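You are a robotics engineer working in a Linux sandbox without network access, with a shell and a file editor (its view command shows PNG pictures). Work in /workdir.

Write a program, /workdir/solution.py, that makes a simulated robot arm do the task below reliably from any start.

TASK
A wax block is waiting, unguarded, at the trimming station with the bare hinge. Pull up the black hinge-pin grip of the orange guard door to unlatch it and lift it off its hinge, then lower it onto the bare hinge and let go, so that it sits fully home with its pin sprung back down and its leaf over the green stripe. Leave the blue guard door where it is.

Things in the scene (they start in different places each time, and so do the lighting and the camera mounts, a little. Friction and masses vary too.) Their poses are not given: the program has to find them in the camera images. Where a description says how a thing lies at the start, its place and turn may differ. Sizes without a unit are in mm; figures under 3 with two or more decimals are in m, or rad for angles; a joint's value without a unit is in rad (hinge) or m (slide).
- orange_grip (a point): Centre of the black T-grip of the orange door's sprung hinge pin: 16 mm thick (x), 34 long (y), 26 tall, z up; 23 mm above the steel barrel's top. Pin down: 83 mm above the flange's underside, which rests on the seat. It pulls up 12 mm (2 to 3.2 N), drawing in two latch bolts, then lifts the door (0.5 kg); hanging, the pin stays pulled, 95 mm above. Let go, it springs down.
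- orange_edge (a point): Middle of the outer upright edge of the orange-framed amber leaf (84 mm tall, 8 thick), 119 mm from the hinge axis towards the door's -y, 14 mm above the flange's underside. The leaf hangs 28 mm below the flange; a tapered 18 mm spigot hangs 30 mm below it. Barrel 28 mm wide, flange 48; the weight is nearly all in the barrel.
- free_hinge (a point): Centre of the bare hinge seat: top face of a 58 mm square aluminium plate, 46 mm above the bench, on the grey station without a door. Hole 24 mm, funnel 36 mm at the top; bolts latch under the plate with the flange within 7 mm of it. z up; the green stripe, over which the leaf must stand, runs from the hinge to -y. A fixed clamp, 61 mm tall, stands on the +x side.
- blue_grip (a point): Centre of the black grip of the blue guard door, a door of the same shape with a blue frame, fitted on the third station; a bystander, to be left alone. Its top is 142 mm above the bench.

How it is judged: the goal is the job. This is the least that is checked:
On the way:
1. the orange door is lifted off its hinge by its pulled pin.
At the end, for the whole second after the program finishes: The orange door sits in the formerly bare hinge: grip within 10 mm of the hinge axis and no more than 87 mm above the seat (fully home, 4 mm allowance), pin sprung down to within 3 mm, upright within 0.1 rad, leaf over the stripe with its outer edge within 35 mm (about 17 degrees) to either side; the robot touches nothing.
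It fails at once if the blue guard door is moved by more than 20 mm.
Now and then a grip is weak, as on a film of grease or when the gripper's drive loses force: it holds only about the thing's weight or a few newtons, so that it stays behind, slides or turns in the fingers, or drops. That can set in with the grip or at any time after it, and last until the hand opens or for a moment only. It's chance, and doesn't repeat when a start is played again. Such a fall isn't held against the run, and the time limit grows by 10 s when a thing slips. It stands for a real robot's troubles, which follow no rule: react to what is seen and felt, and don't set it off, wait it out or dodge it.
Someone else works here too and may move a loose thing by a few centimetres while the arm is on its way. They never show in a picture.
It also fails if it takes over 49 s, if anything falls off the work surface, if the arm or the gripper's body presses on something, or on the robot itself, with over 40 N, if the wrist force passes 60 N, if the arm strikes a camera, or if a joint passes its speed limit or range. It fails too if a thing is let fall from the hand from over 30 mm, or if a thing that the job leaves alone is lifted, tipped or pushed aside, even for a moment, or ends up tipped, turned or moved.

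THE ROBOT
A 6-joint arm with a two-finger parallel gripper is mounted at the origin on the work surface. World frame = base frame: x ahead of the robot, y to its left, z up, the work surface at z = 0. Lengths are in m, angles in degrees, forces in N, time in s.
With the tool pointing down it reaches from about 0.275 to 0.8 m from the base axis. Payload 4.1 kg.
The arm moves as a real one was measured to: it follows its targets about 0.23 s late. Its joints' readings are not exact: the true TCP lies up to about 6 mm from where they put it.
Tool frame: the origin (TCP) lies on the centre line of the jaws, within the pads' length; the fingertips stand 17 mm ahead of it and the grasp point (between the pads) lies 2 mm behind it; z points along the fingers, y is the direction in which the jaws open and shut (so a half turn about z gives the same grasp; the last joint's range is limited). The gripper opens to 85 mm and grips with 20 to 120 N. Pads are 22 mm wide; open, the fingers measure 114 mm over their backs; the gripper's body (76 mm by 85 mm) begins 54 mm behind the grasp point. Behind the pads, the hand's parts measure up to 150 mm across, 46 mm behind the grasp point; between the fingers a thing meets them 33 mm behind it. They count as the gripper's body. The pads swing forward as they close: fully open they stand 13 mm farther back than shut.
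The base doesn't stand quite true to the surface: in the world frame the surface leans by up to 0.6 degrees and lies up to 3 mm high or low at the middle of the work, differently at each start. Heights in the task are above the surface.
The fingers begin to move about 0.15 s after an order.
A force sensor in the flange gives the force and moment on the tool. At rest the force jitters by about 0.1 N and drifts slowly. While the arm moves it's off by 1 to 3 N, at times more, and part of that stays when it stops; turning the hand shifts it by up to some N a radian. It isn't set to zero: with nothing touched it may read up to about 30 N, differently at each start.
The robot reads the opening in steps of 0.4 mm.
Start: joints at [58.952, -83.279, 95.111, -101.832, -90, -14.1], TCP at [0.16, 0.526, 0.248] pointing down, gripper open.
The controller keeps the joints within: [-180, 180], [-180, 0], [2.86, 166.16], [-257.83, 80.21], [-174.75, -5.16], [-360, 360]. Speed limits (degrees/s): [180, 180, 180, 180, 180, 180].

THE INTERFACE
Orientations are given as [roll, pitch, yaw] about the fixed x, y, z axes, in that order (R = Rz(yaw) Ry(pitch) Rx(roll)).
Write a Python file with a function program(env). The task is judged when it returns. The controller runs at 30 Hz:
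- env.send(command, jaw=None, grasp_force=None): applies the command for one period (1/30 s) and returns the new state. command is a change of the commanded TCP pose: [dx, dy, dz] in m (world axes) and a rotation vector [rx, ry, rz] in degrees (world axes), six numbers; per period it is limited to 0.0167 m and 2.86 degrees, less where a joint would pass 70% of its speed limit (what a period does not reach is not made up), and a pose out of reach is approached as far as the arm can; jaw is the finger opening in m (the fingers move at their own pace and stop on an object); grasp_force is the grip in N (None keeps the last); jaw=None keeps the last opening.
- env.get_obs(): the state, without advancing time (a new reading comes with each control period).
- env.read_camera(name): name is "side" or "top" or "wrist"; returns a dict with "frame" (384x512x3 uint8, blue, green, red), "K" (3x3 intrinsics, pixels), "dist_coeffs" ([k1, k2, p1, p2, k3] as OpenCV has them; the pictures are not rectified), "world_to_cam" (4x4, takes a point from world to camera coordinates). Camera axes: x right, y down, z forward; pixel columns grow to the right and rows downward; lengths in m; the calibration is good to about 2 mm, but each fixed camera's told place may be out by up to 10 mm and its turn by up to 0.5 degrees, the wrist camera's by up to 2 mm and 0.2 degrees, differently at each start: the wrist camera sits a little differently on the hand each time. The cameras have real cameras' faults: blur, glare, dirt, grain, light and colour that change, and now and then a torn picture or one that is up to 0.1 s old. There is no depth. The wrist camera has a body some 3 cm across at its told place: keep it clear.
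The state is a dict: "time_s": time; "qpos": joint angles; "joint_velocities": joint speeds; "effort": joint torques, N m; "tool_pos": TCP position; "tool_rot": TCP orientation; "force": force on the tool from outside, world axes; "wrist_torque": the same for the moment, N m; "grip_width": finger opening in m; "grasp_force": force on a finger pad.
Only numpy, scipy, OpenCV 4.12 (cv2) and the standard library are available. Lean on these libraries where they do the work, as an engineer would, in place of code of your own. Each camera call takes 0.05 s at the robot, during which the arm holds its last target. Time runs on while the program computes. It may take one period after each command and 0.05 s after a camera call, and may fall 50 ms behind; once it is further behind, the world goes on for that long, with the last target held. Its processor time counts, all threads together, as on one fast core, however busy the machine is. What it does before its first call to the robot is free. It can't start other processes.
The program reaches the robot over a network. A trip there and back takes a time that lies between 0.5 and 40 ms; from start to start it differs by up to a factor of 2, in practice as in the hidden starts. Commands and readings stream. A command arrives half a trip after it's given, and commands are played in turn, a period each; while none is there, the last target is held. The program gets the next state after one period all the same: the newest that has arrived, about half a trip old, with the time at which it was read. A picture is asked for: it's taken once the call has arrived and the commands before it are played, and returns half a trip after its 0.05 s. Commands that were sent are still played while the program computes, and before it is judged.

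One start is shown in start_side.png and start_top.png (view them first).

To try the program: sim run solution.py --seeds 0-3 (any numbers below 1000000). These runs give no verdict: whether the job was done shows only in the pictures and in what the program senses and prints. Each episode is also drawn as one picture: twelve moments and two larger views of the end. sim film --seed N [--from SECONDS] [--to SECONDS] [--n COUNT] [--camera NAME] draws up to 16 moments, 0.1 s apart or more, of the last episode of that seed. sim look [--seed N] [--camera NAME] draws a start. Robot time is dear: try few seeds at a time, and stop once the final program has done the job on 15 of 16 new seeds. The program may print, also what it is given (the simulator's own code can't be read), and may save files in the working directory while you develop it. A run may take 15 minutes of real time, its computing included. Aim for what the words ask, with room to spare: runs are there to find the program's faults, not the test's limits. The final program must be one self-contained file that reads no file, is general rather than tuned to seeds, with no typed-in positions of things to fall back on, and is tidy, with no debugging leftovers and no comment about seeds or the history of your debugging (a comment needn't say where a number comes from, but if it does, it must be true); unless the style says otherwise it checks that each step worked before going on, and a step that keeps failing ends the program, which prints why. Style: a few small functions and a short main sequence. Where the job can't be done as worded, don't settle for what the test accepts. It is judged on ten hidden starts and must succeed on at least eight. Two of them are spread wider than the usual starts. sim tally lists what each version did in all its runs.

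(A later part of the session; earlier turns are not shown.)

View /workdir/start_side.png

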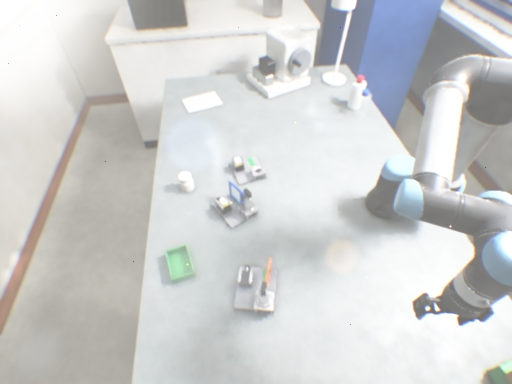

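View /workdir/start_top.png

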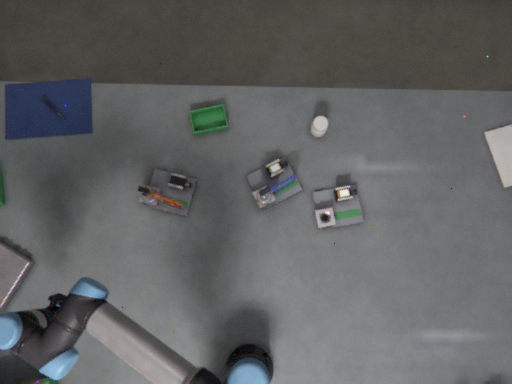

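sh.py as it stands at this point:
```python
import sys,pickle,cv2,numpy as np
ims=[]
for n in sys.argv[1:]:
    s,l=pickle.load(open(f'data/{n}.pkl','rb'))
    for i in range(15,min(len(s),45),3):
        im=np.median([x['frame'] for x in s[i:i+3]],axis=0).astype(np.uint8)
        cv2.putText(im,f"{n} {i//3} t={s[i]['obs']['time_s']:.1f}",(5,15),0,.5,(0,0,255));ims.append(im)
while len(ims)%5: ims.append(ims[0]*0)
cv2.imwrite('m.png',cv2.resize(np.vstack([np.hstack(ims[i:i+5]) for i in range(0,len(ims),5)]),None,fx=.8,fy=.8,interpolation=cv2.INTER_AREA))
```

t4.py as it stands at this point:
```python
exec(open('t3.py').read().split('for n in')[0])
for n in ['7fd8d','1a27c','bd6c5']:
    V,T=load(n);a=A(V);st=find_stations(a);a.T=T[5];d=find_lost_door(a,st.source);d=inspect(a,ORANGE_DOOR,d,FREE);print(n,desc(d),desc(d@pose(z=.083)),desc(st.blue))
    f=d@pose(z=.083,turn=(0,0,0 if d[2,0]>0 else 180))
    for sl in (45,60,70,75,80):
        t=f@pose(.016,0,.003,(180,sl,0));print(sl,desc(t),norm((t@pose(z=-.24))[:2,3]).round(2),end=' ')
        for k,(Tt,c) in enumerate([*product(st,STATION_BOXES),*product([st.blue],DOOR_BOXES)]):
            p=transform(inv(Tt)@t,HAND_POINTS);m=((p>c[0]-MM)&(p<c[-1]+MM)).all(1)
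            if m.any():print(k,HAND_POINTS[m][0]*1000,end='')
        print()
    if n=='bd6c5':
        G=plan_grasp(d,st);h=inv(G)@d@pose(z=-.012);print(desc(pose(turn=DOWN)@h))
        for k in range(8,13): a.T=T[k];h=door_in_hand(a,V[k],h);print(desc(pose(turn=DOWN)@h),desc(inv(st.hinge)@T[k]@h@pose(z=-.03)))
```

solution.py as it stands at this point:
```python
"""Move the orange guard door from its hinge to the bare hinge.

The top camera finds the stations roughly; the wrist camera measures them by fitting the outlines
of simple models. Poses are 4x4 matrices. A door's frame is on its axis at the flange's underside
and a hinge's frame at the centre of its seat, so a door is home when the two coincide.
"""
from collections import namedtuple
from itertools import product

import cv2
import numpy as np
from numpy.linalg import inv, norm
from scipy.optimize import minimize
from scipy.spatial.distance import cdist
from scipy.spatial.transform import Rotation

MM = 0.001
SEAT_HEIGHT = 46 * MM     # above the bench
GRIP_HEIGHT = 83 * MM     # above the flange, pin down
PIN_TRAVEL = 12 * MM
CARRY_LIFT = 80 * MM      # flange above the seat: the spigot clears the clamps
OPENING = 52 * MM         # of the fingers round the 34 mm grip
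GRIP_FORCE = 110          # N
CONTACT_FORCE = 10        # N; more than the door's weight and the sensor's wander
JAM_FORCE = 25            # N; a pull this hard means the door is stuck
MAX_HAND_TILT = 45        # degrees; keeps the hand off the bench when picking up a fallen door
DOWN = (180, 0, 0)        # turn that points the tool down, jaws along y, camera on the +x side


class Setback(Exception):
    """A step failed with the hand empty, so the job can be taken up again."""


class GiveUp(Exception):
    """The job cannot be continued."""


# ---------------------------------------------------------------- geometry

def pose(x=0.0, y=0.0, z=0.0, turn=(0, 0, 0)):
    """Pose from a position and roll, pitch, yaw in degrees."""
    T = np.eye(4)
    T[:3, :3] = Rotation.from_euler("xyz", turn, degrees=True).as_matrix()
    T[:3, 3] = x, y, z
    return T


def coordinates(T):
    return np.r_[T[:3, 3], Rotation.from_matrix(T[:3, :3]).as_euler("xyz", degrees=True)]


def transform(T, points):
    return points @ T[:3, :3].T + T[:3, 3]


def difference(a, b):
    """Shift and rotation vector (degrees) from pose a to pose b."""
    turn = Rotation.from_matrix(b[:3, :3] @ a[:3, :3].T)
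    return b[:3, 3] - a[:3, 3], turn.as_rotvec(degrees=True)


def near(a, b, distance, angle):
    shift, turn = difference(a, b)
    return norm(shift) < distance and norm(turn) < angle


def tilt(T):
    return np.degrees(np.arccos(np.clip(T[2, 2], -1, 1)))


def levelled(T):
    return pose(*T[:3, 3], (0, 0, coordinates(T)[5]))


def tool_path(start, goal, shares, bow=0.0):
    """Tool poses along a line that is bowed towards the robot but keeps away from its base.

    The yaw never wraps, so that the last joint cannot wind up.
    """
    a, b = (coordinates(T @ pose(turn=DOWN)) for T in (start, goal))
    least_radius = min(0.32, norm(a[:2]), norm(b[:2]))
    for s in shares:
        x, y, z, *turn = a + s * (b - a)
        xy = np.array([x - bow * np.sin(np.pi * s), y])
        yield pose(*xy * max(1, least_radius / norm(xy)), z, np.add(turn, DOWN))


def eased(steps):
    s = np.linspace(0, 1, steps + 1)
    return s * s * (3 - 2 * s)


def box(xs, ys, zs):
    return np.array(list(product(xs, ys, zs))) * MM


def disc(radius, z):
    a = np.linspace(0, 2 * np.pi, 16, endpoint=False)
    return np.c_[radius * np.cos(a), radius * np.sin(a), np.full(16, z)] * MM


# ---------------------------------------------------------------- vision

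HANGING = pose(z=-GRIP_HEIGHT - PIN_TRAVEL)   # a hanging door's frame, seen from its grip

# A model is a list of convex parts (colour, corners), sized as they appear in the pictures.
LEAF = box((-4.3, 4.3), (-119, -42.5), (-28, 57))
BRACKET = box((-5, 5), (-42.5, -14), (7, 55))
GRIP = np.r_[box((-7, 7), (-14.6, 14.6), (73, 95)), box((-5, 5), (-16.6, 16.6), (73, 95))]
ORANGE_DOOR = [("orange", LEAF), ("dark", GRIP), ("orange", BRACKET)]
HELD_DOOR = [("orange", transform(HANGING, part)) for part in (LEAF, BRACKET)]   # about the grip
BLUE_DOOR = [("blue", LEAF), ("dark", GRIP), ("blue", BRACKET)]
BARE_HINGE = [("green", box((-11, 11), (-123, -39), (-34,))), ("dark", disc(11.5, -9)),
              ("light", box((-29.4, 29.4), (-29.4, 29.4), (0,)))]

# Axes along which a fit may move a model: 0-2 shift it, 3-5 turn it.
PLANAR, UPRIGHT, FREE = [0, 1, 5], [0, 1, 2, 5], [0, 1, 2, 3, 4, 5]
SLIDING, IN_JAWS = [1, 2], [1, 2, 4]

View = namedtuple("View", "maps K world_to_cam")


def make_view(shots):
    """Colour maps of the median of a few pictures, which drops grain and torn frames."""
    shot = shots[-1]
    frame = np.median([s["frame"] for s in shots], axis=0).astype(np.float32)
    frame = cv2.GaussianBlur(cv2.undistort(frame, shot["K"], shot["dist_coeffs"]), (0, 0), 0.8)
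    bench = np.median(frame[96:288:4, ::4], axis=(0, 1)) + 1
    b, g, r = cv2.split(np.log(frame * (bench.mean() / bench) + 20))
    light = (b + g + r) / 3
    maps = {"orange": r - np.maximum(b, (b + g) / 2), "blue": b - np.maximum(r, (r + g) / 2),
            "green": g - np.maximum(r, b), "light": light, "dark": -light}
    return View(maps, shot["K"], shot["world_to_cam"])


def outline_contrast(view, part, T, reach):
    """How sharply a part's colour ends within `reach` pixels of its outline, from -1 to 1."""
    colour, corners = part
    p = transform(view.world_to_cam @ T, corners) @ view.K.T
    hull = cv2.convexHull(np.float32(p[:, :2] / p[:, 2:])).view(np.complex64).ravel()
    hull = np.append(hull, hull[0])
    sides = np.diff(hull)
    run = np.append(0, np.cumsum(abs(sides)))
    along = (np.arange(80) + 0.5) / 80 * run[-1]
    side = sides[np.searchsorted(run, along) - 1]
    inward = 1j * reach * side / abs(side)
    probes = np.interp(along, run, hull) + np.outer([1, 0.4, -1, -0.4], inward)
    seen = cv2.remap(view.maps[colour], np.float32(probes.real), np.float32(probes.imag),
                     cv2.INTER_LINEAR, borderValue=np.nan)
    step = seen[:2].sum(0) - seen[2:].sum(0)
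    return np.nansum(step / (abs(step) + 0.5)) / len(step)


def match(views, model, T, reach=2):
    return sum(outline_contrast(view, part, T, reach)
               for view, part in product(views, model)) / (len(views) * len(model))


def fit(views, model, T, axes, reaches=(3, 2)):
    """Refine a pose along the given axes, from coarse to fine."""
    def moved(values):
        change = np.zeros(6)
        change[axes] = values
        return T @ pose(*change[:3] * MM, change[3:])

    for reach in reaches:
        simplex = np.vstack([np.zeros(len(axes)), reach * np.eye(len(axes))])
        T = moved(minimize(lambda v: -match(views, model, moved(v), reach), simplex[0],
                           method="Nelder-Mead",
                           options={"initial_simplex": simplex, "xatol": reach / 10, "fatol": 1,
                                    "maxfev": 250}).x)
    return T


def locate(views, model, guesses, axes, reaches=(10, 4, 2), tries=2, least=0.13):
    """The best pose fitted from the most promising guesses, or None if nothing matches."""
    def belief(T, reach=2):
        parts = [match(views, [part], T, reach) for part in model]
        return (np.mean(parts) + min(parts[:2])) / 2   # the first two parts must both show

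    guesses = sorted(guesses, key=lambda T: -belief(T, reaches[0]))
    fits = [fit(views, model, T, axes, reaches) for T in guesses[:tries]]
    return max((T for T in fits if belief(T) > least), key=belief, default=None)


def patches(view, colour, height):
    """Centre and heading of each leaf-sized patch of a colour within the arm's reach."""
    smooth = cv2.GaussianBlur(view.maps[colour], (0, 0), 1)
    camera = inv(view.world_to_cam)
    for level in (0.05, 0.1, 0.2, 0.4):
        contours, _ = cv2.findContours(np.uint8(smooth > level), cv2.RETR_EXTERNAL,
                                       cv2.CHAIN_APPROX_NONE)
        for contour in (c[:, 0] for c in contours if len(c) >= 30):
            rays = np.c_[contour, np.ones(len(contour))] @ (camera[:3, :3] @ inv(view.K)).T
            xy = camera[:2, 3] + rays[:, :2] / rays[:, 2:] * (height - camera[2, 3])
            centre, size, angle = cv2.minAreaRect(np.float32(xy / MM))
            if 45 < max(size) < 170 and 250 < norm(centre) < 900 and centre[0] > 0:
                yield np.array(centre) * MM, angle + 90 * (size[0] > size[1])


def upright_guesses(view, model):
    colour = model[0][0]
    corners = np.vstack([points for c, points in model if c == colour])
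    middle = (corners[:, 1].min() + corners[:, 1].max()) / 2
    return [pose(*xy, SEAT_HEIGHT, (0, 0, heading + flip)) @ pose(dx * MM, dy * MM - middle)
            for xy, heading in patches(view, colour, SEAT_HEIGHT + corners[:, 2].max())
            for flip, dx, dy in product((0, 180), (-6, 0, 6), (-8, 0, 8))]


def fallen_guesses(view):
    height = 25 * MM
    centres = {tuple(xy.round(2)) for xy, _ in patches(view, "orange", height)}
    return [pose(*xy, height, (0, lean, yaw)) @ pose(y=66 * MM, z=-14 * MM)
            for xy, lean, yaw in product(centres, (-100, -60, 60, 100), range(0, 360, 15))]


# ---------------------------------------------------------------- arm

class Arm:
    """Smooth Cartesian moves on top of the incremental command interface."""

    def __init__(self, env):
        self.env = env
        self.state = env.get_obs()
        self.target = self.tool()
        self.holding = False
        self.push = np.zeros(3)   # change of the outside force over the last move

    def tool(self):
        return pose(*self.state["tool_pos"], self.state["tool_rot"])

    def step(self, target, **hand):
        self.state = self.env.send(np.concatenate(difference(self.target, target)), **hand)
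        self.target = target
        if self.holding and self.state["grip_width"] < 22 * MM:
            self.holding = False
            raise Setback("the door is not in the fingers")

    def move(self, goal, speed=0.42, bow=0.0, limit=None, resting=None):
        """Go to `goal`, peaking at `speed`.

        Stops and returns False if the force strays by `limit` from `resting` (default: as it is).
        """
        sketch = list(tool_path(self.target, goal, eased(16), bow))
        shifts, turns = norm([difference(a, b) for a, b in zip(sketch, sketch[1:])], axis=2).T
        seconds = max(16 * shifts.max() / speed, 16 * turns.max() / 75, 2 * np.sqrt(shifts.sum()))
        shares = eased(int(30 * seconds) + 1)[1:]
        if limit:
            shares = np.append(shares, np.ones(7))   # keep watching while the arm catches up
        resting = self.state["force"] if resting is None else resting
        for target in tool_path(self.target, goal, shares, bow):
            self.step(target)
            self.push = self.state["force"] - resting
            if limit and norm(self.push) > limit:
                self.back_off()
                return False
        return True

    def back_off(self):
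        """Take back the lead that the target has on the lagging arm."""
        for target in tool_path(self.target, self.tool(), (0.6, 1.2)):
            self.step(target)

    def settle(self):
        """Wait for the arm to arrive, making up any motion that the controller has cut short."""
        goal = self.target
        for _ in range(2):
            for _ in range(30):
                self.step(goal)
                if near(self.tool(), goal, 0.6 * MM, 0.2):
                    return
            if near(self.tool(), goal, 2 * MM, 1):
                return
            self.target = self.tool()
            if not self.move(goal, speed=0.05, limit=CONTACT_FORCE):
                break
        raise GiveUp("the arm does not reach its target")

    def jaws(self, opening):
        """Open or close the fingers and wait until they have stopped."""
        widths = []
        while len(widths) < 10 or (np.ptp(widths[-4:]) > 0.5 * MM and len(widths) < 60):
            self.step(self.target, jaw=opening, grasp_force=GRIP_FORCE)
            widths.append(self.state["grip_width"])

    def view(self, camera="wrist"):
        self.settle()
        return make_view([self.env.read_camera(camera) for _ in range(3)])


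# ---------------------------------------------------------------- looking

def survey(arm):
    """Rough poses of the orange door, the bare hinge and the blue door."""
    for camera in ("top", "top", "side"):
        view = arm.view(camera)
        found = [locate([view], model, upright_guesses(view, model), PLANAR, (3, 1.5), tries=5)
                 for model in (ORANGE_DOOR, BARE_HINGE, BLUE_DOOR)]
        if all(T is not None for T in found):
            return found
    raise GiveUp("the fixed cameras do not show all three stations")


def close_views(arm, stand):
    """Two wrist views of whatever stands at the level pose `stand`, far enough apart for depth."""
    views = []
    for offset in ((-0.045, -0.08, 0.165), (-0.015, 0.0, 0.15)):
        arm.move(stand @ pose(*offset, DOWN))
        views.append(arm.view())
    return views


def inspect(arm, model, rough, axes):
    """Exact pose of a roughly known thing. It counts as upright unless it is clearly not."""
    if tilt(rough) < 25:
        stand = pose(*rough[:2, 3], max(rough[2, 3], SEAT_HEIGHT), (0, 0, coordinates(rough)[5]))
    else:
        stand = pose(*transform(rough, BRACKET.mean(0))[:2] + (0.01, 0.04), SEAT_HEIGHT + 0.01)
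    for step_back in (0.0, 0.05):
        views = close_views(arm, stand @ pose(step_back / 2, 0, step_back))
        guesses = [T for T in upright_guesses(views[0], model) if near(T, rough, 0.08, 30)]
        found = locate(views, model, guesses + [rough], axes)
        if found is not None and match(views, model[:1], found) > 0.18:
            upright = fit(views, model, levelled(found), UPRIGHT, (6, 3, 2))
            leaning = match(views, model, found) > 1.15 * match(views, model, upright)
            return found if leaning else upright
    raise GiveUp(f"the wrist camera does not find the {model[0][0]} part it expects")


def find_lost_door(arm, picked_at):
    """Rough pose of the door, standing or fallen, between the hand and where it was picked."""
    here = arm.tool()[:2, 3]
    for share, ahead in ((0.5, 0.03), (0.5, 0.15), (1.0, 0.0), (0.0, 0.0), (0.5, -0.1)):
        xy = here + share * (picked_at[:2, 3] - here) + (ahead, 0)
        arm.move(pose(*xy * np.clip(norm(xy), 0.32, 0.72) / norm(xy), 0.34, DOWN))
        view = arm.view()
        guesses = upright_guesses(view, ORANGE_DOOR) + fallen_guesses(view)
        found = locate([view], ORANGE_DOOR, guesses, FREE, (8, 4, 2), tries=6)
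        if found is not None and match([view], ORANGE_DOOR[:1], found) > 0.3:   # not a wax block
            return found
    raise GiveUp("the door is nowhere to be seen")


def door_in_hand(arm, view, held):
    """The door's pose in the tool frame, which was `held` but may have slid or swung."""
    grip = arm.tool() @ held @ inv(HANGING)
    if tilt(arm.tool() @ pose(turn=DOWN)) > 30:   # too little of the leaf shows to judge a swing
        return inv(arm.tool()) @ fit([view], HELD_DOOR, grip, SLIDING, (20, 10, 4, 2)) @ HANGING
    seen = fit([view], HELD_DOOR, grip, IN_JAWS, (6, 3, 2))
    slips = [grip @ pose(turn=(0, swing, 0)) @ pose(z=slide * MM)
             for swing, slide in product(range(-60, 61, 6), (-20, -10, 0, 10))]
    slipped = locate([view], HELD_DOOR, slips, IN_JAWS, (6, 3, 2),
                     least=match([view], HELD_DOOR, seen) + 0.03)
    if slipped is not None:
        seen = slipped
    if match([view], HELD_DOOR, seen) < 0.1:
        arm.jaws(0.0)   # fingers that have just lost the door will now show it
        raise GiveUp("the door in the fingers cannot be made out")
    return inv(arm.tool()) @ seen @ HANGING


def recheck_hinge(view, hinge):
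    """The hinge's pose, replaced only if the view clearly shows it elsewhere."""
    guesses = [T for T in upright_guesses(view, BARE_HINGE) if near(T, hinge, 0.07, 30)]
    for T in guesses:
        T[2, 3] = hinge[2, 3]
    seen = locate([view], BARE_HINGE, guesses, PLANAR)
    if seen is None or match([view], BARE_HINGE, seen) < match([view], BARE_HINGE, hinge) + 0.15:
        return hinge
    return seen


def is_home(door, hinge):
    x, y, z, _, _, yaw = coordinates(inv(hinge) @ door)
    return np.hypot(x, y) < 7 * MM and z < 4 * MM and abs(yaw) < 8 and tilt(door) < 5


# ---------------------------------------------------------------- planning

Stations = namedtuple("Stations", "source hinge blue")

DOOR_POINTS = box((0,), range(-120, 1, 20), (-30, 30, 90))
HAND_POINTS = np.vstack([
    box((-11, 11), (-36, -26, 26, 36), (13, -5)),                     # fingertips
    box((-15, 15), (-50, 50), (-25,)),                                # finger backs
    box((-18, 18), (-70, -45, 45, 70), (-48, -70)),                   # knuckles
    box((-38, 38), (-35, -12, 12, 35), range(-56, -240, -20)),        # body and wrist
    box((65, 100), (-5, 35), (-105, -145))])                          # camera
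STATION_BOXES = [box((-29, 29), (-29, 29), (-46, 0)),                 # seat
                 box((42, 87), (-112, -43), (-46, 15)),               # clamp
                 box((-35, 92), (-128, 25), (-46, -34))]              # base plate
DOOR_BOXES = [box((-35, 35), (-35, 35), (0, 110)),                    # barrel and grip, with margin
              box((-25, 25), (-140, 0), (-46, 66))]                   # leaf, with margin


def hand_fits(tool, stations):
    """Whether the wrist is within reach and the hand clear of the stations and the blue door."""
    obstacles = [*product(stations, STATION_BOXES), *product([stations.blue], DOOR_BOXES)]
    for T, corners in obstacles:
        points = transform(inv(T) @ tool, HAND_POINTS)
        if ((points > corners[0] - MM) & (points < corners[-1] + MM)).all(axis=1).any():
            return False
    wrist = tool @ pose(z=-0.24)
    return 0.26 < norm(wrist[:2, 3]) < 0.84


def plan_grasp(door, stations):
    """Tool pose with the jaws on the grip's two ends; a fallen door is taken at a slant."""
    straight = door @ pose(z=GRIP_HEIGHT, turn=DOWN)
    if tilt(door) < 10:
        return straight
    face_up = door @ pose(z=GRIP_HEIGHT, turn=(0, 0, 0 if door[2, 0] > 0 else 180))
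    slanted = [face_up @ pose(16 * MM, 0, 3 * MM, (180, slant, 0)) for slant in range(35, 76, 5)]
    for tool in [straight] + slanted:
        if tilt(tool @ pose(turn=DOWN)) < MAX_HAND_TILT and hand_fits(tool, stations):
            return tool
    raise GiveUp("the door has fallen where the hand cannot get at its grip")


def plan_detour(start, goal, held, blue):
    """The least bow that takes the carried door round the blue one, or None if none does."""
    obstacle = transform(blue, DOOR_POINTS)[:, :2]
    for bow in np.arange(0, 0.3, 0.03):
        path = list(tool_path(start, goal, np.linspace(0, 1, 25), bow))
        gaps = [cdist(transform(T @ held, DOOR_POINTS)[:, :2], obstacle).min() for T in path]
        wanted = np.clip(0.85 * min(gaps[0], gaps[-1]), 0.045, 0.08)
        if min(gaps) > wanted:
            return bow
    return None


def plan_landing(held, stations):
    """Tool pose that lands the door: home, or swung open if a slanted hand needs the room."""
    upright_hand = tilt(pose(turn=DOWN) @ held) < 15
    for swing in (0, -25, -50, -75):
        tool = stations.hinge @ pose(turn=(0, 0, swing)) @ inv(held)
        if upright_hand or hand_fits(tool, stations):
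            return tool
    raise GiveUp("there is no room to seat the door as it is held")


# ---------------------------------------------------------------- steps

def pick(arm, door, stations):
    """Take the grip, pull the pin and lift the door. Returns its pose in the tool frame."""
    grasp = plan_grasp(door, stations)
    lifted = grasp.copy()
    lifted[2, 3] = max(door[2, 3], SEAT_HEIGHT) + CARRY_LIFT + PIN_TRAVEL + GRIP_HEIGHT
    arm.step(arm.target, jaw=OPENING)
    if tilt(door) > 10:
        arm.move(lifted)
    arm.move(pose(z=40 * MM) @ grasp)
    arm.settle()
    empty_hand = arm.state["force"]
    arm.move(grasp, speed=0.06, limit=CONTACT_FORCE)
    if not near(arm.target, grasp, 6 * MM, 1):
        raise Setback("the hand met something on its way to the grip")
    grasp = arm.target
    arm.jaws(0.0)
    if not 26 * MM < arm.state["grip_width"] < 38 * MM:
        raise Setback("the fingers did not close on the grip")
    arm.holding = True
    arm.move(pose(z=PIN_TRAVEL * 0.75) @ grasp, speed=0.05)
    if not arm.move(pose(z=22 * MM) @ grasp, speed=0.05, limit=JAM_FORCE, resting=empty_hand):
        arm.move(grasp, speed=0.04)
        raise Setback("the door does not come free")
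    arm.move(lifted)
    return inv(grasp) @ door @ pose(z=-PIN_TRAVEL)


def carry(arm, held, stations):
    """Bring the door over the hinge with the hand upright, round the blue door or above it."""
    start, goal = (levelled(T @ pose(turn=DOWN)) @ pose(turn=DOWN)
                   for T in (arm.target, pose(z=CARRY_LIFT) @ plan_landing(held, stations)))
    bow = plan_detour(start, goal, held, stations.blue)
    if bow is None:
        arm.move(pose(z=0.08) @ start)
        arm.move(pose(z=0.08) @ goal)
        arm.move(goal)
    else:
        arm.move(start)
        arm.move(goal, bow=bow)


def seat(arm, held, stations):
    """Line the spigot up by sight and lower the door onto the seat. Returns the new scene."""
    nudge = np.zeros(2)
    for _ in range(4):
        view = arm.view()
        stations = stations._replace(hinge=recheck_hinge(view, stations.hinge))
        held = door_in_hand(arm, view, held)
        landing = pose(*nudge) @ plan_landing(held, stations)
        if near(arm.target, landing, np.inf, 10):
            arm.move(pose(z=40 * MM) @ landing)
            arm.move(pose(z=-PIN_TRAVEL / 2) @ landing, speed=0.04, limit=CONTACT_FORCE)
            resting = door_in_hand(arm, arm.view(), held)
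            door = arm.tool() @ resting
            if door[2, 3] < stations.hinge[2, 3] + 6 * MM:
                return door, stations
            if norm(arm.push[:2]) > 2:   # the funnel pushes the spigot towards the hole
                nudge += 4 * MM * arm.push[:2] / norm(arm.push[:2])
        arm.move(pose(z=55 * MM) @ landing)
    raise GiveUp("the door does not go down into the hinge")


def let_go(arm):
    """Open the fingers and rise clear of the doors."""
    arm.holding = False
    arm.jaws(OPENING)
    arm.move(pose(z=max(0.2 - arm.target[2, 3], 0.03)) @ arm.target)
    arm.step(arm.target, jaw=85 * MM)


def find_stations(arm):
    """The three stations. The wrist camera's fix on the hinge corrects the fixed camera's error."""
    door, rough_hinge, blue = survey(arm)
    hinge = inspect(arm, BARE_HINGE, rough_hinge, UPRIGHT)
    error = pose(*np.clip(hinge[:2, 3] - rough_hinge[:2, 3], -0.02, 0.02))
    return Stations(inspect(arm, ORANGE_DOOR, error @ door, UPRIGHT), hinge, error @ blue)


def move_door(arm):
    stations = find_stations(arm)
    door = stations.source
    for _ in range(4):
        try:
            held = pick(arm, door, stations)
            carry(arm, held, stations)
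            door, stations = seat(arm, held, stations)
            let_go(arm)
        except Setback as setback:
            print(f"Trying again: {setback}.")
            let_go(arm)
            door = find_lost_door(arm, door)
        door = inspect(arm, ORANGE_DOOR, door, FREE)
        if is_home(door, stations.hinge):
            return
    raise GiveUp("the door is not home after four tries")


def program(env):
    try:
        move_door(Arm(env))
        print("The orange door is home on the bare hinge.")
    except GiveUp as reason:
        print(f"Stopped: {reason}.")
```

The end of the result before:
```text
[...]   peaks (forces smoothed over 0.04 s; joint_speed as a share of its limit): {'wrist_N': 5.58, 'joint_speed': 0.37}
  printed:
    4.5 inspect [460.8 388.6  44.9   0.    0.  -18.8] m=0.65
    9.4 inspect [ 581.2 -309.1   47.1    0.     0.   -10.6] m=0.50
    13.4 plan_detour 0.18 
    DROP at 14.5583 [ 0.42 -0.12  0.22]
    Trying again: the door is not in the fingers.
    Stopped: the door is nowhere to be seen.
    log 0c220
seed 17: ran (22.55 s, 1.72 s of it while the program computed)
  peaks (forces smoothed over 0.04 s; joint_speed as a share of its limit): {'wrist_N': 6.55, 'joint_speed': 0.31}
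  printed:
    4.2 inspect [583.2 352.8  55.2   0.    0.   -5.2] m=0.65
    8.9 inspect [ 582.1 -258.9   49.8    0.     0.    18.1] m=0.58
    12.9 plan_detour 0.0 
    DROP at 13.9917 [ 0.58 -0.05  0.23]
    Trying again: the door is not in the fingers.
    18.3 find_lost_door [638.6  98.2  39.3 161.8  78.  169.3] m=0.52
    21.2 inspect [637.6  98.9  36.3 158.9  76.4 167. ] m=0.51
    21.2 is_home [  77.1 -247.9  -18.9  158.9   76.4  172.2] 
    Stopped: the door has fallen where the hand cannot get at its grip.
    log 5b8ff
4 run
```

```bash
cd /workdir; python3 sh.py 0c220 5b8ff bd6c5; sed -i "s/\['7fd8d','1a27c','bd6c5'\]/['5b8ff','bd6c5']/; s/if n=='bd6c5'/if 0/" t4.py; python3 t4.py
```

View /workdir/m.png

```text
5b8ff [637.6  98.9  36.3 158.9  76.4 167. ] [717.7 111.1  18.  158.9  76.4 167. ] [488.7   2.1  46.    0.    0.   -8.6]
45 [ 724.2  110.7   32.9  170.9  -57.4 -164.8] 0.94 
60 [ 724.2  110.7   32.9  173.4  -42.6 -168. ] 0.9 
70 [ 724.2  110.7   32.9  174.2  -32.6 -169.3] 0.86 
75 [ 724.2  110.7   32.9  174.5  -27.6 -169.9] 0.84 
80 [ 724.2  110.7   32.9  174.7  -22.7 -170.4] 0.83 
bd6c5 [700.6 -91.1  39.8 163.3  74.9 153.2] [ 779.9 -104.4   19.1  163.3   74.9  153.2] [519.6   3.5  46.    0.    0.  -22. ]
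45 [ 786.5 -106.7   33.8  171.6  -59.2  176.6] 1.0 
60 [ 786.5 -106.7   33.8  174.   -44.3  173.6] 0.96 
70 [ 786.5 -106.7   33.8  174.8  -34.4  172.4] 0.93 
75 [ 786.5 -106.7   33.8  175.1  -29.4  171.8] 0.91 
80 [ 786.5 -106.7   33.8  175.3  -24.4  171.4] 0.89
```

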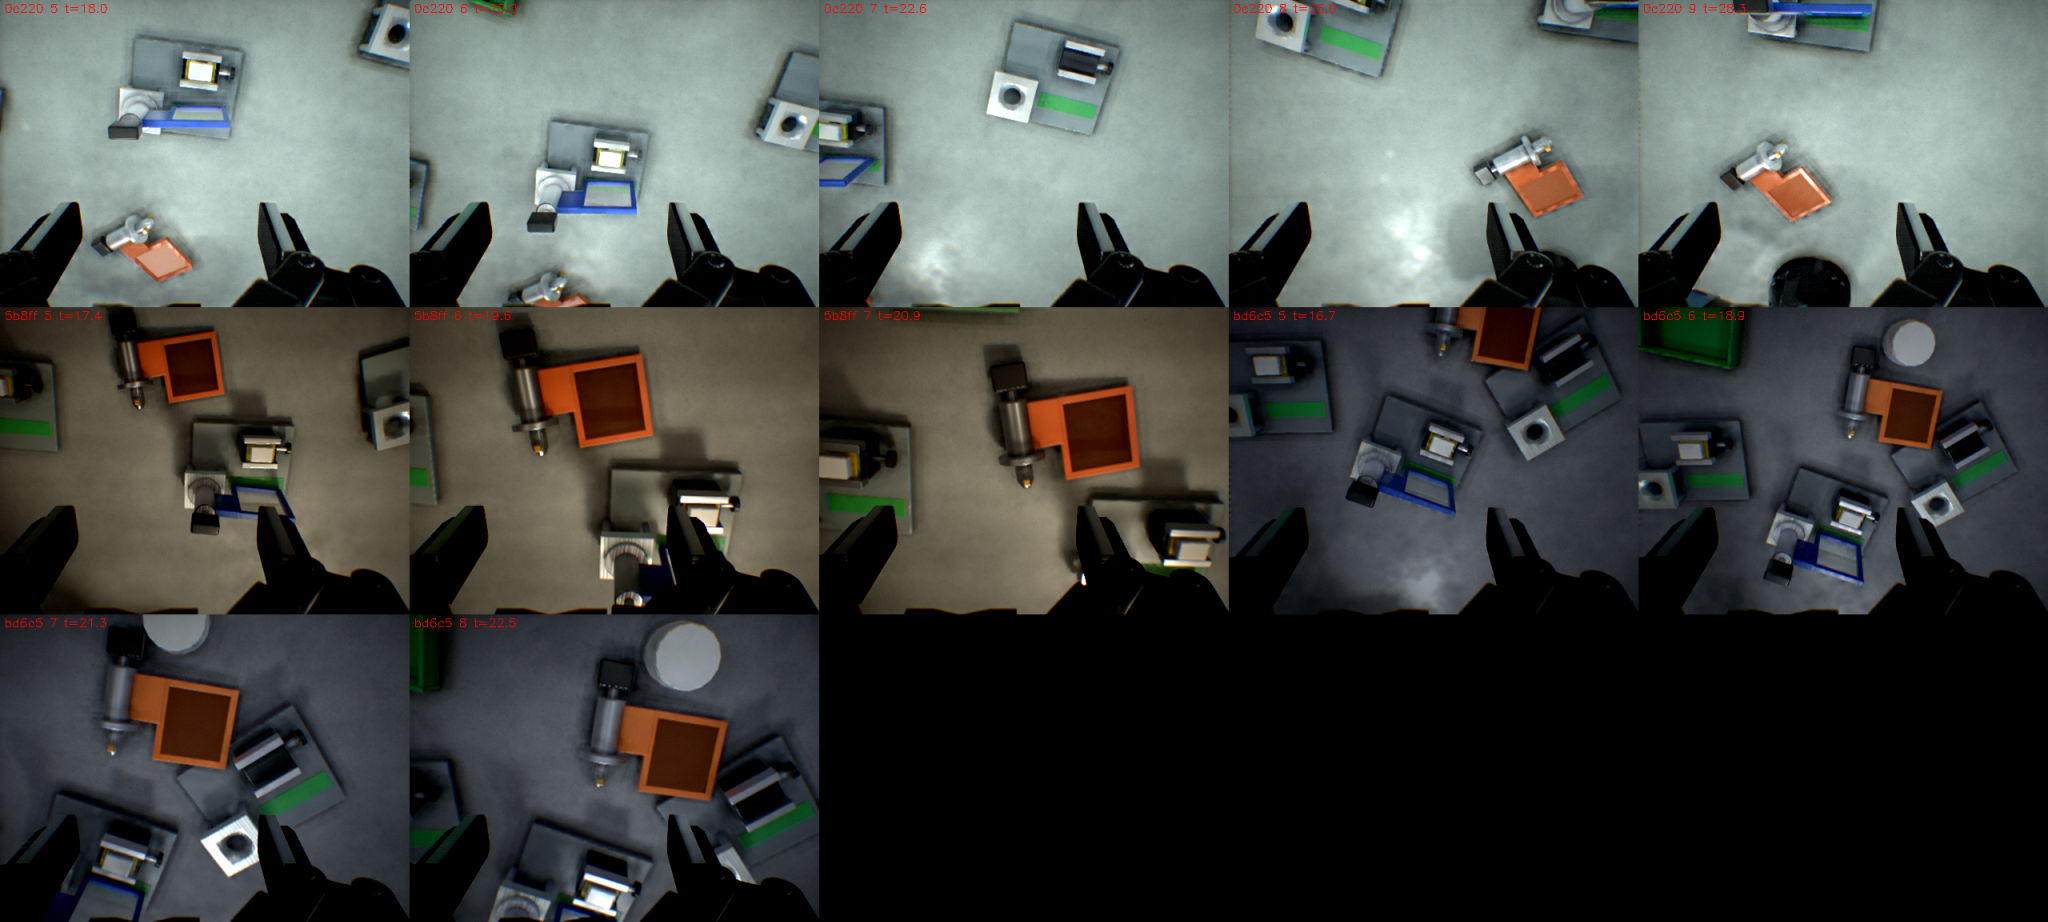

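```bash
cd /workdir; python3 - <<'E'
s=open('solution.py').read()
def r(a,b):
    global s
    assert s.count(a)==1,a; s=s.replace(a,b)
r('250 < norm(centre)','150 < norm(centre)')
r('''patch of a colour within the arm's reach''','patch of a colour in front of the robot')
r('["grip_width"] < 22 * MM','["grip_width"] < 12 * MM')
r('0.26 < norm(wrist[:2, 3]) < 0.84','norm(wrist[:2, 3]) > 0.26 and norm(wrist[:3, 3]) < 0.88')
r('((0.5, 0.03), (0.5, 0.15), (1.0, 0.0), (0.0, 0.0), (0.5, -0.1))','((0.4, 0.03), (0.0, 0.0), (0.4, 0.15), (1.0, 0.0), (0.4, -0.1))')
r('''        arm.jaws(0.0)   # fingers that have just lost the door will now show it
''','''        arm.jaws(0.0)
        if arm.state["grasp_force"] < 0.5:
            raise Setback("the door is not in the fingers")
''')
r('''        if is_home(door, stations.hinge):
            return
''','''        if is_home(door, stations.hinge):
            return inv(stations.hinge) @ door
''')
r('''def move_door(arm):
''','''def move_door(arm):
    """Do the job, starting over after a setback. Returns the door's final pose on the hinge."""
''')
r('''        move_door(Arm(env))
        print("The orange door is home on the bare hinge.")
''','''        x, y, z, _, _, yaw = coordinates(move_door(Arm(env)))
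        print(f"The orange door is home: {np.hypot(x, y) / MM:.1f} mm off the axis, "
              f"{z / MM:+.1f} mm in height, {yaw:+.1f} degrees from the stripe.")
''')
r("lower the door onto the seat. Returns the new scene.","lower the door. Returns door and stations as last seen.")
r('''    """A step failed with the hand empty, so the job can be taken up again."""''','''    """A step failed with nothing hanging from the hand, so the job can be taken up again."""''')
open('solution.py','w').write(s)
E
awk 'length>100' solution.py; sed -n '205,360p' solution.py; sim run solution.py --seeds 1000-1007
```

```text
    return [pose(*xy, SEAT_HEIGHT, (0, 0, heading + flip)) @ pose(dx * MM, dy * MM - middle)
            for xy, heading in patches(view, colour, SEAT_HEIGHT + corners[:, 2].max())
            for flip, dx, dy in product((0, 180), (-6, 0, 6), (-8, 0, 8))]


def fallen_guesses(view):
    height = 25 * MM
    centres = {tuple(xy.round(2)) for xy, _ in patches(view, "orange", height)}
    return [pose(*xy, height, (0, lean, yaw)) @ pose(y=66 * MM, z=-14 * MM)
            for xy, lean, yaw in product(centres, (-100, -60, 60, 100), range(0, 360, 15))]


# ---------------------------------------------------------------- arm

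class Arm:
    """Smooth Cartesian moves on top of the incremental command interface."""

    def __init__(self, env):
        self.env = env
        self.state = env.get_obs()
        self.target = self.tool()
        self.holding = False
        self.push = np.zeros(3)   # change of the outside force over the last move

    def tool(self):
        return pose(*self.state["tool_pos"], self.state["tool_rot"])

    def step(self, target, **hand):
        self.state = self.env.send(np.concatenate(difference(self.target, target)), **hand)
        self.target = target
        if self.holding and self.state["grip_width"] < 12 * MM:
            self.holding = False
            raise Setback("the door is not in the fingers")

    def move(self, goal, speed=0.42, bow=0.0, limit=None, resting=None):
        """Go to `goal`, peaking at `speed`.

        Stops and returns False if the force strays by `limit` from `resting` (default: as it is).
        """
        sketch = list(tool_path(self.target, goal, eased(16), bow))
        shifts, turns = norm([difference(a, b) for a, b in zip(sketch, sketch[1:])], axis=2).T
        seconds = max(16 * shifts.max() / speed, 16 * turns.max() / 75, 2 * np.sqrt(shifts.sum()))
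        shares = eased(int(30 * seconds) + 1)[1:]
        if limit:
            shares = np.append(shares, np.ones(7))   # keep watching while the arm catches up
        resting = self.state["force"] if resting is None else resting
        for target in tool_path(self.target, goal, shares, bow):
            self.step(target)
            self.push = self.state["force"] - resting
            if limit and norm(self.push) > limit:
                self.back_off()
                return False
        return True

    def back_off(self):
        """Take back the lead that the target has on the lagging arm."""
        for target in tool_path(self.target, self.tool(), (0.6, 1.2)):
            self.step(target)

    def settle(self):
        """Wait for the arm to arrive, making up any motion that the controller has cut short."""
        goal = self.target
        for _ in range(2):
            for _ in range(30):
                self.step(goal)
                if near(self.tool(), goal, 0.6 * MM, 0.2):
                    return
            if near(self.tool(), goal, 2 * MM, 1):
                return
            self.target = self.tool()
            if not self.move(goal, speed=0.05, limit=CONTACT_FORCE):
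                break
        raise GiveUp("the arm does not reach its target")

    def jaws(self, opening):
        """Open or close the fingers and wait until they have stopped."""
        widths = []
        while len(widths) < 10 or (np.ptp(widths[-4:]) > 0.5 * MM and len(widths) < 60):
            self.step(self.target, jaw=opening, grasp_force=GRIP_FORCE)
            widths.append(self.state["grip_width"])

    def view(self, camera="wrist"):
        self.settle()
        return make_view([self.env.read_camera(camera) for _ in range(3)])


# ---------------------------------------------------------------- looking

def survey(arm):
    """Rough poses of the orange door, the bare hinge and the blue door."""
    for camera in ("top", "top", "side"):
        view = arm.view(camera)
        found = [locate([view], model, upright_guesses(view, model), PLANAR, (3, 1.5), tries=5)
                 for model in (ORANGE_DOOR, BARE_HINGE, BLUE_DOOR)]
        if all(T is not None for T in found):
            return found
    raise GiveUp("the fixed cameras do not show all three stations")


def close_views(arm, stand):
    """Two wrist views of whatever stands at the level pose `stand`, far enough apart for depth."""
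    views = []
    for offset in ((-0.045, -0.08, 0.165), (-0.015, 0.0, 0.15)):
        arm.move(stand @ pose(*offset, DOWN))
        views.append(arm.view())
    return views


def inspect(arm, model, rough, axes):
    """Exact pose of a roughly known thing. It counts as upright unless it is clearly not."""
    if tilt(rough) < 25:
        stand = pose(*rough[:2, 3], max(rough[2, 3], SEAT_HEIGHT), (0, 0, coordinates(rough)[5]))
    else:
        stand = pose(*transform(rough, BRACKET.mean(0))[:2] + (0.01, 0.04), SEAT_HEIGHT + 0.01)
    for step_back in (0.0, 0.05):
        views = close_views(arm, stand @ pose(step_back / 2, 0, step_back))
        guesses = [T for T in upright_guesses(views[0], model) if near(T, rough, 0.08, 30)]
        found = locate(views, model, guesses + [rough], axes)
        if found is not None and match(views, model[:1], found) > 0.18:
            upright = fit(views, model, levelled(found), UPRIGHT, (6, 3, 2))
            leaning = match(views, model, found) > 1.15 * match(views, model, upright)
            return found if leaning else upright
    raise GiveUp(f"the wrist camera does not find the {model[0][0]} part it expects")


def find_lost_door(arm, picked_at):
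    """Rough pose of the door, standing or fallen, between the hand and where it was picked."""
    here = arm.tool()[:2, 3]
    for share, ahead in ((0.4, 0.03), (0.0, 0.0), (0.4, 0.15), (1.0, 0.0), (0.4, -0.1)):
        xy = here + share * (picked_at[:2, 3] - here) + (ahead, 0)
        arm.move(pose(*xy * np.clip(norm(xy), 0.32, 0.72) / norm(xy), 0.34, DOWN))
        view = arm.view()
        guesses = upright_guesses(view, ORANGE_DOOR) + fallen_guesses(view)
        found = locate([view], ORANGE_DOOR, guesses, FREE, (8, 4, 2), tries=6)
        if found is not None and match([view], ORANGE_DOOR[:1], found) > 0.3:   # not a wax block
            return found
    raise GiveUp("the door is nowhere to be seen")


def door_in_hand(arm, view, held):
    """The door's pose in the tool frame, which was `held` but may have slid or swung."""
    grip = arm.tool() @ held @ inv(HANGING)
    if tilt(arm.tool() @ pose(turn=DOWN)) > 30:   # too little of the leaf shows to judge a swing
        return inv(arm.tool()) @ fit([view], HELD_DOOR, grip, SLIDING, (20, 10, 4, 2)) @ HANGING
    seen = fit([view], HELD_DOOR, grip, IN_JAWS, (6, 3, 2))
    slips = [grip @ pose(turn=(0, swing, 0)) @ pose(z=slide * MM)
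             for swing, slide in product(range(-60, 61, 6), (-20, -10, 0, 10))]
    slipped = locate([view], HELD_DOOR, slips, IN_JAWS, (6, 3, 2),
                     least=match([view], HELD_DOOR, seen) + 0.03)
    if slipped is not None:
        seen = slipped
    if match([view], HELD_DOOR, seen) < 0.1:
        arm.jaws(0.0)
        if arm.state["grasp_force"] < 0.5:
            raise Setback("the door is not in the fingers")
        raise GiveUp("the door in the fingers cannot be made out")
seed 1000: ran (22.7 s, 0.85 s of it while the program computed)
  peaks (forces smoothed over 0.04 s; joint_speed as a share of its limit): {'wrist_N': 7.47, 'joint_speed': 0.42}
  printed:
    The orange door is home: 0.4 mm off the axis, -0.4 mm in height, -0.0 degrees from the stripe.
seed 1001: ran (22.44 s, 0.79 s of it while the program computed)
  peaks (forces smoothed over 0.04 s; joint_speed as a share of its limit): {'wrist_N': 6.69, 'joint_speed': 0.56}
  printed:
    The orange door is home: 0.7 mm off the axis, -1.1 mm in height, +0.1 degrees from the stripe.
seed 1002: ran (24.61 s, 0.84 s of it while the program computed)
  peaks (forces smoothed over 0.04 s; joint_speed as a share of its limit): {'wrist_N': 5.85, 'joint_speed': 0.41}
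  printed:
    The orange door is home: 0.3 mm off the axis, -0.6 mm in height, +0.6 degrees from the stripe.
seed 1003: ran (21.32 s, 0.78 s of it while the program computed)
  peaks (forces smoothed over 0.04 s; joint_speed as a share of its limit): {'wrist_N': 5.74, 'joint_speed': 0.23}
  printed:
    The orange door is home: 0.3 mm off the axis, -0.4 mm in height, +0.1 degrees from the stripe.
seed 1004: ran (24.22 s, 0.85 s of it while the program computed)
  peaks (forces smoothed over 0.04 s; joint_speed as a share of its limit): {'wrist_N': 7.08, 'joint_speed': 0.34}
  printed:
    The orange door is home: 1.0 mm off the axis, -1.0 mm in height, -0.7 degrees from the stripe.
seed 1005: ran (23.07 s, 0.82 s of it while the program computed)
  peaks (forces smoothed over 0.04 s; joint_speed as a share of its limit): {'wrist_N': 6.37, 'joint_speed': 0.34}
  printed:
    The orange door is home: 0.5 mm off the axis, -0.4 mm in height, -0.0 degrees from the stripe.
seed 1006: ran (20.94 s, 0.81 s of it while the program computed)
  peaks (forces smoothed over 0.04 s; joint_speed as a share of its limit): {'wrist_N': 6.65, 'joint_speed': 0.29}
  printed:
    The orange door is home: 0.6 mm off the axis, -0.2 mm in height, +0.4 degrees from the stripe.
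seed 1007: ran (21.77 s, 0.82 s of it while the program computed)
  peaks (forces smoothed over 0.04 s; joint_speed as a share of its limit): {'wrist_N': 6.16, 'joint_speed': 0.31}
  printed:
    The orange door is home: 0.4 mm off the axis, +0.3 mm in height, +0.5 degrees from the stripe.
seed 1000 drawn, picture: /workdir/pics/film_38_1000.png
seed 1001 drawn, picture: /workdir/pics/film_38_1001.png
seed 1002 drawn, picture: /workdir/pics/film_38_1002.png
seed 1003 drawn, picture: /workdir/pics/film_38_1003.png
seed 1004 drawn, picture: /workdir/pics/film_38_1004.png
seed 1005 drawn, picture: /workdir/pics/film_38_1005.png
seed 1006 drawn, picture: /workdir/pics/film_38_1006.png
seed 1007 drawn, picture: /workdir/pics/film_38_1007.png
8 run
```

```bash
cd /workdir; sim run solution.py --seeds 1008-1015 | grep -v drawn; sim tally; python3 -c "
import cv2,glob,numpy as np
im=[cv2.resize(cv2.imread(glob.glob(f'pics/film_*_{s}.png')[0])[675:],None,fx=.55,fy=.55,interpolation=cv2.INTER_AREA) for s in range(1000,1016)]
im+=[im[0]*0]*2
cv2.imwrite('m.png',np.vstack([np.hstack(im[i:i+3]) for i in range(0,18,3)]))"
```

View /workdir/m.png

```text
seed 1008: ran (23.22 s, 0.85 s of it while the program computed)
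  peaks (forces smoothed over 0.04 s; joint_speed as a share of its limit): {'wrist_N': 6.83, 'joint_speed': 0.31}
  printed:
    The orange door is home: 0.8 mm off the axis, +1.5 mm in height, +0.4 degrees from the stripe.
seed 1009: ran (24.25 s, 0.77 s of it while the program computed)
  peaks (forces smoothed over 0.04 s; joint_speed as a share of its limit): {'wrist_N': 5.75, 'joint_speed': 0.35}
  printed:
    The orange door is home: 0.2 mm off the axis, -0.8 mm in height, +0.3 degrees from the stripe.
seed 1010: ran (23.98 s, 0.79 s of it while the program computed)
  peaks (forces smoothed over 0.04 s; joint_speed as a share of its limit): {'wrist_N': 6.57, 'joint_speed': 0.41}
  printed:
    The orange door is home: 0.7 mm off the axis, -0.7 mm in height, -0.3 degrees from the stripe.
seed 1011: ran (23.87 s, 0.81 s of it while the program computed)
  peaks (forces smoothed over 0.04 s; joint_speed as a share of its limit): {'wrist_N': 6.04, 'joint_speed': 0.5}
  printed:
    The orange door is home: 0.2 mm off the axis, -0.3 mm in height, +0.6 degrees from the stripe.
seed 1012: ran (20.8 s, 0.82 s of it while the program computed)
  peaks (forces smoothed over 0.04 s; joint_speed as a share of its limit): {'wrist_N': 6.49, 'joint_speed': 0.28}
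  printed:
    The orange door is home: 0.5 mm off the axis, -0.4 mm in height, +0.6 degrees from the stripe.
seed 1013: ran (21.48 s, 0.86 s of it while the program computed)
  peaks (forces smoothed over 0.04 s; joint_speed as a share of its limit): {'wrist_N': 6.68, 'joint_speed': 0.39}
  printed:
    The orange door is home: 0.4 mm off the axis, -1.4 mm in height, +0.6 degrees from the stripe.
seed 1014: ran (21.72 s, 0.82 s of it while the program computed)
  peaks (forces smoothed over 0.04 s; joint_speed as a share of its limit): {'wrist_N': 7.35, 'joint_speed': 0.34}
  printed:
    The orange door is home: 0.3 mm off the axis, +0.7 mm in height, +0.4 degrees from the stripe.
seed 1015: ran (21.85 s, 0.88 s of it while the program computed)
  peaks (forces smoothed over 0.04 s; joint_speed as a share of its limit): {'wrist_N': 6.25, 'joint_speed': 0.31}
  printed:
    The orange door is home: 0.2 mm off the axis, +0.0 mm in height, +0.1 degrees from the stripe.
8 run
version 1, ex1.py: 1 runs, on seeds 0; peak wrist force 0 N, highest fall 0 mm, largest shift of a thing to be left alone 0 mm
version 2, ex2.py: 1 runs, on seeds 0; peak wrist force 2 N, highest fall 0 mm, largest shift of a thing to be left alone 0 mm
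version 3, dev.py: 3 runs, on seeds 1-3; peak wrist force 8 N, highest fall 0 mm, largest shift of a thing to be left alone 0 mm
version 4, dev.py: 8 runs, on seeds 10-17; peak wrist force 7 N, highest fall 0 mm, largest shift of a thing to be left alone 0 mm
version 5, dev.py: 4 runs, on seeds 18-21; peak wrist force 46 N, highest fall 85 mm, largest shift of a thing to be left alone 0 mm
version 6, dev.py: 4 runs, on seeds 20-23; peak wrist force 47 N, highest fall 97 mm, largest shift of a thing to be left alone 44 mm
version 7, dev.py: 3 runs, on seeds 15,20,22; peak wrist force 13 N, highest fall 109 mm, largest shift of a thing to be left alone 3 mm
version 8, dev.py: 2 runs, on seeds 24-25; peak wrist force 7 N, highest fall 6 mm, largest shift of a thing to be left alone 0 mm
version 9, dev.py: 4 runs, on seeds 11,15,17,20; peak wrist force 8 N, highest fall 112 mm, largest shift of a thing to be left alone 0 mm
version 10, solution.py as it stands: 16 runs, on seeds 1000-1015; peak wrist force 8 N, highest fall 0 mm, largest shift of a thing to be left alone 0 mm
```

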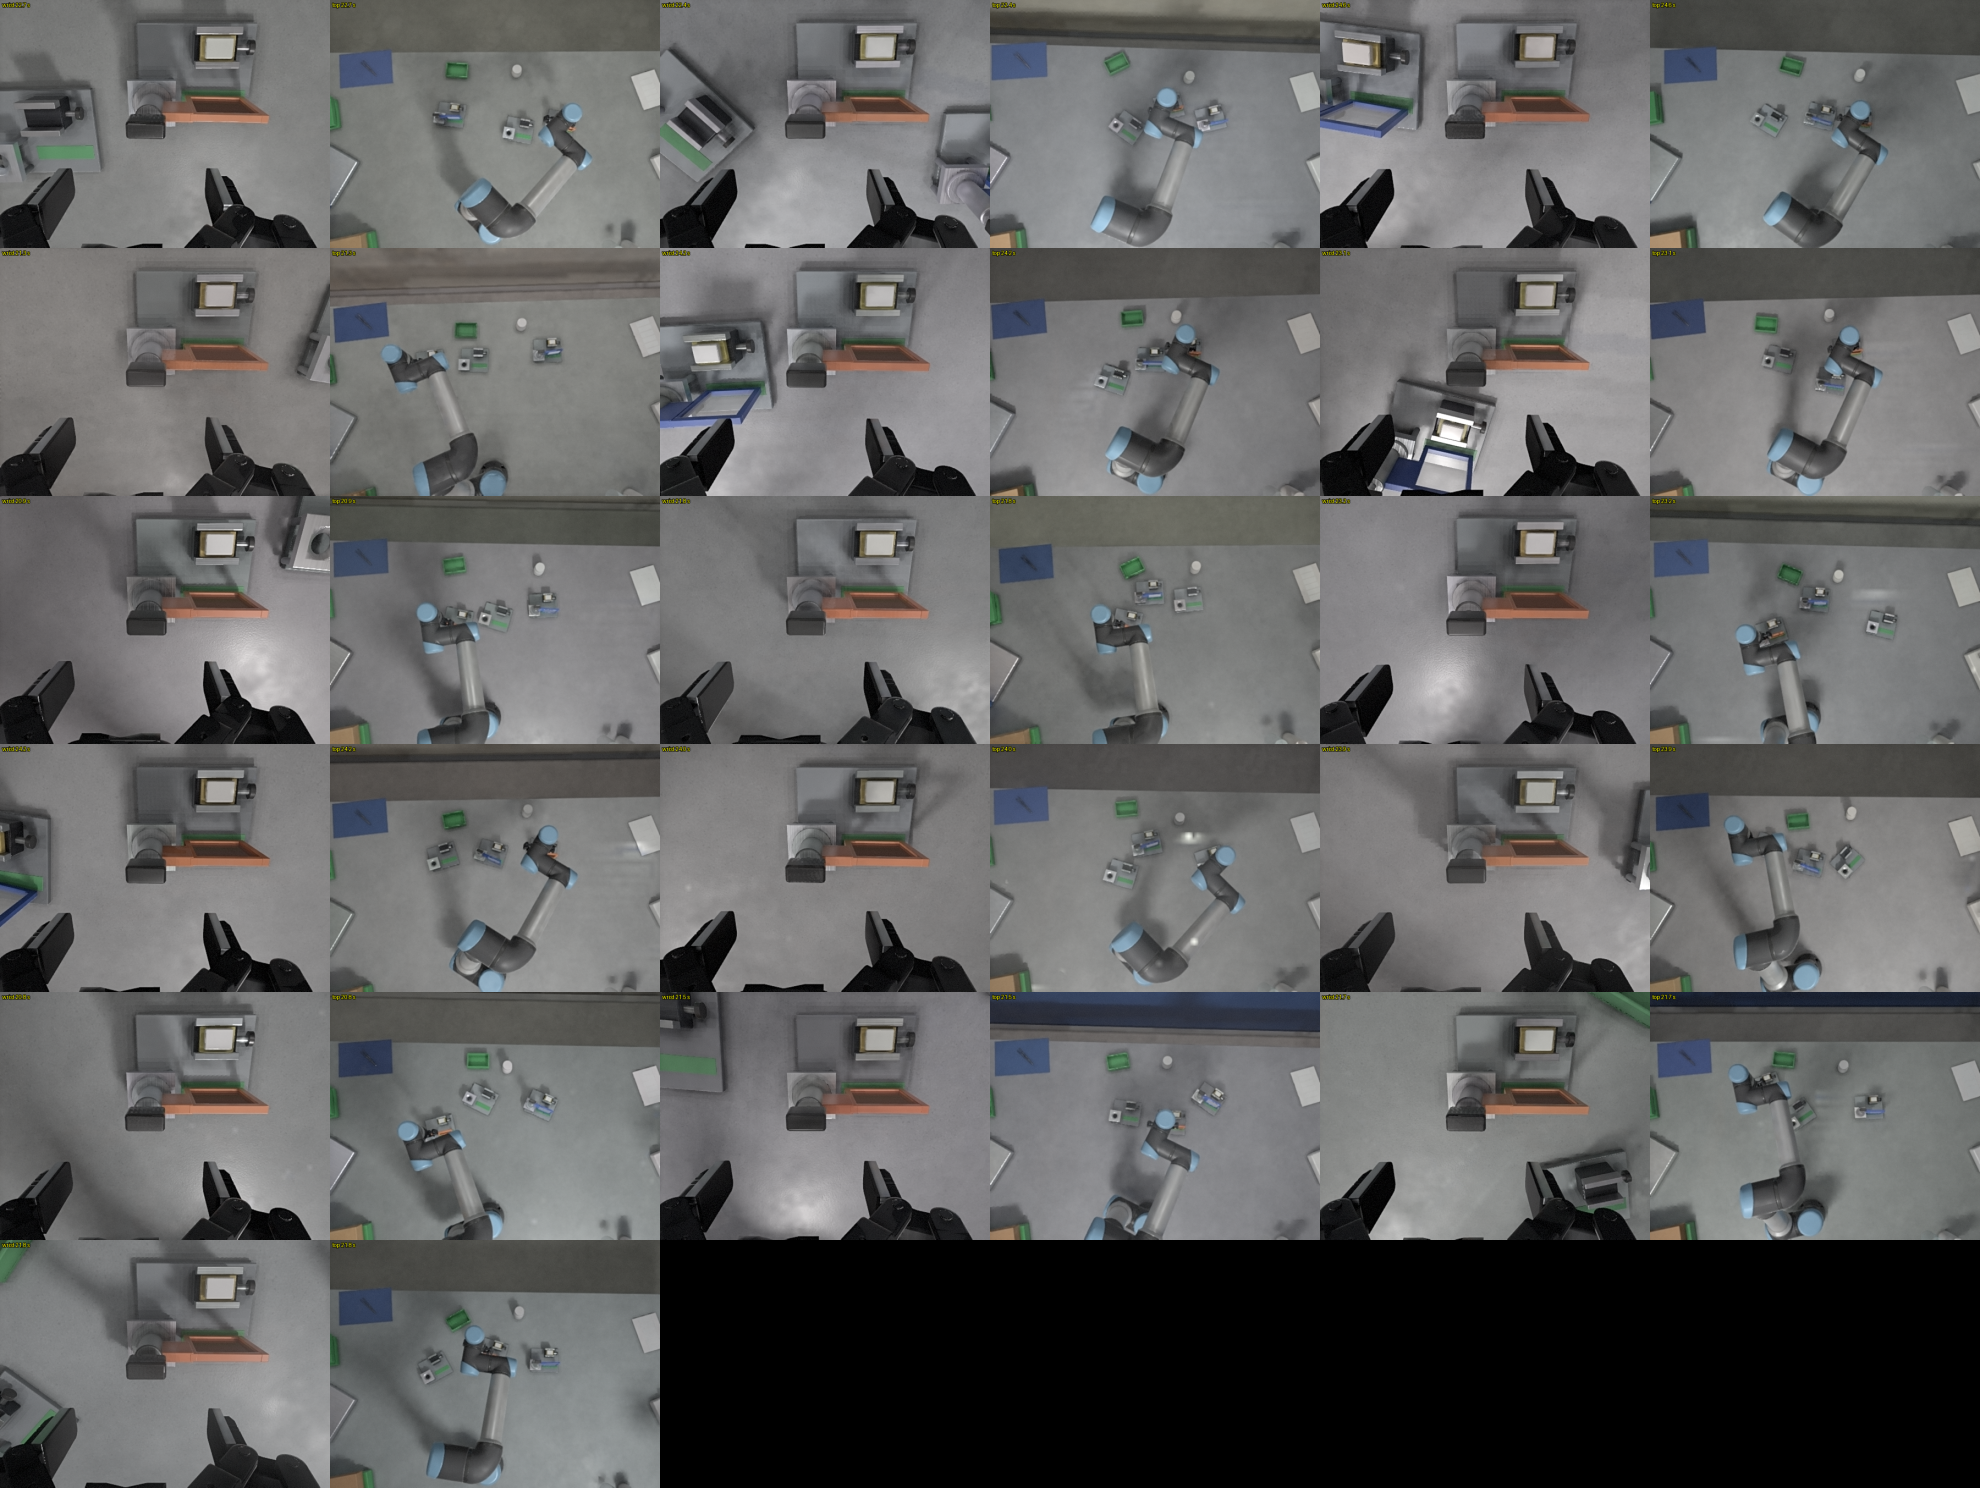

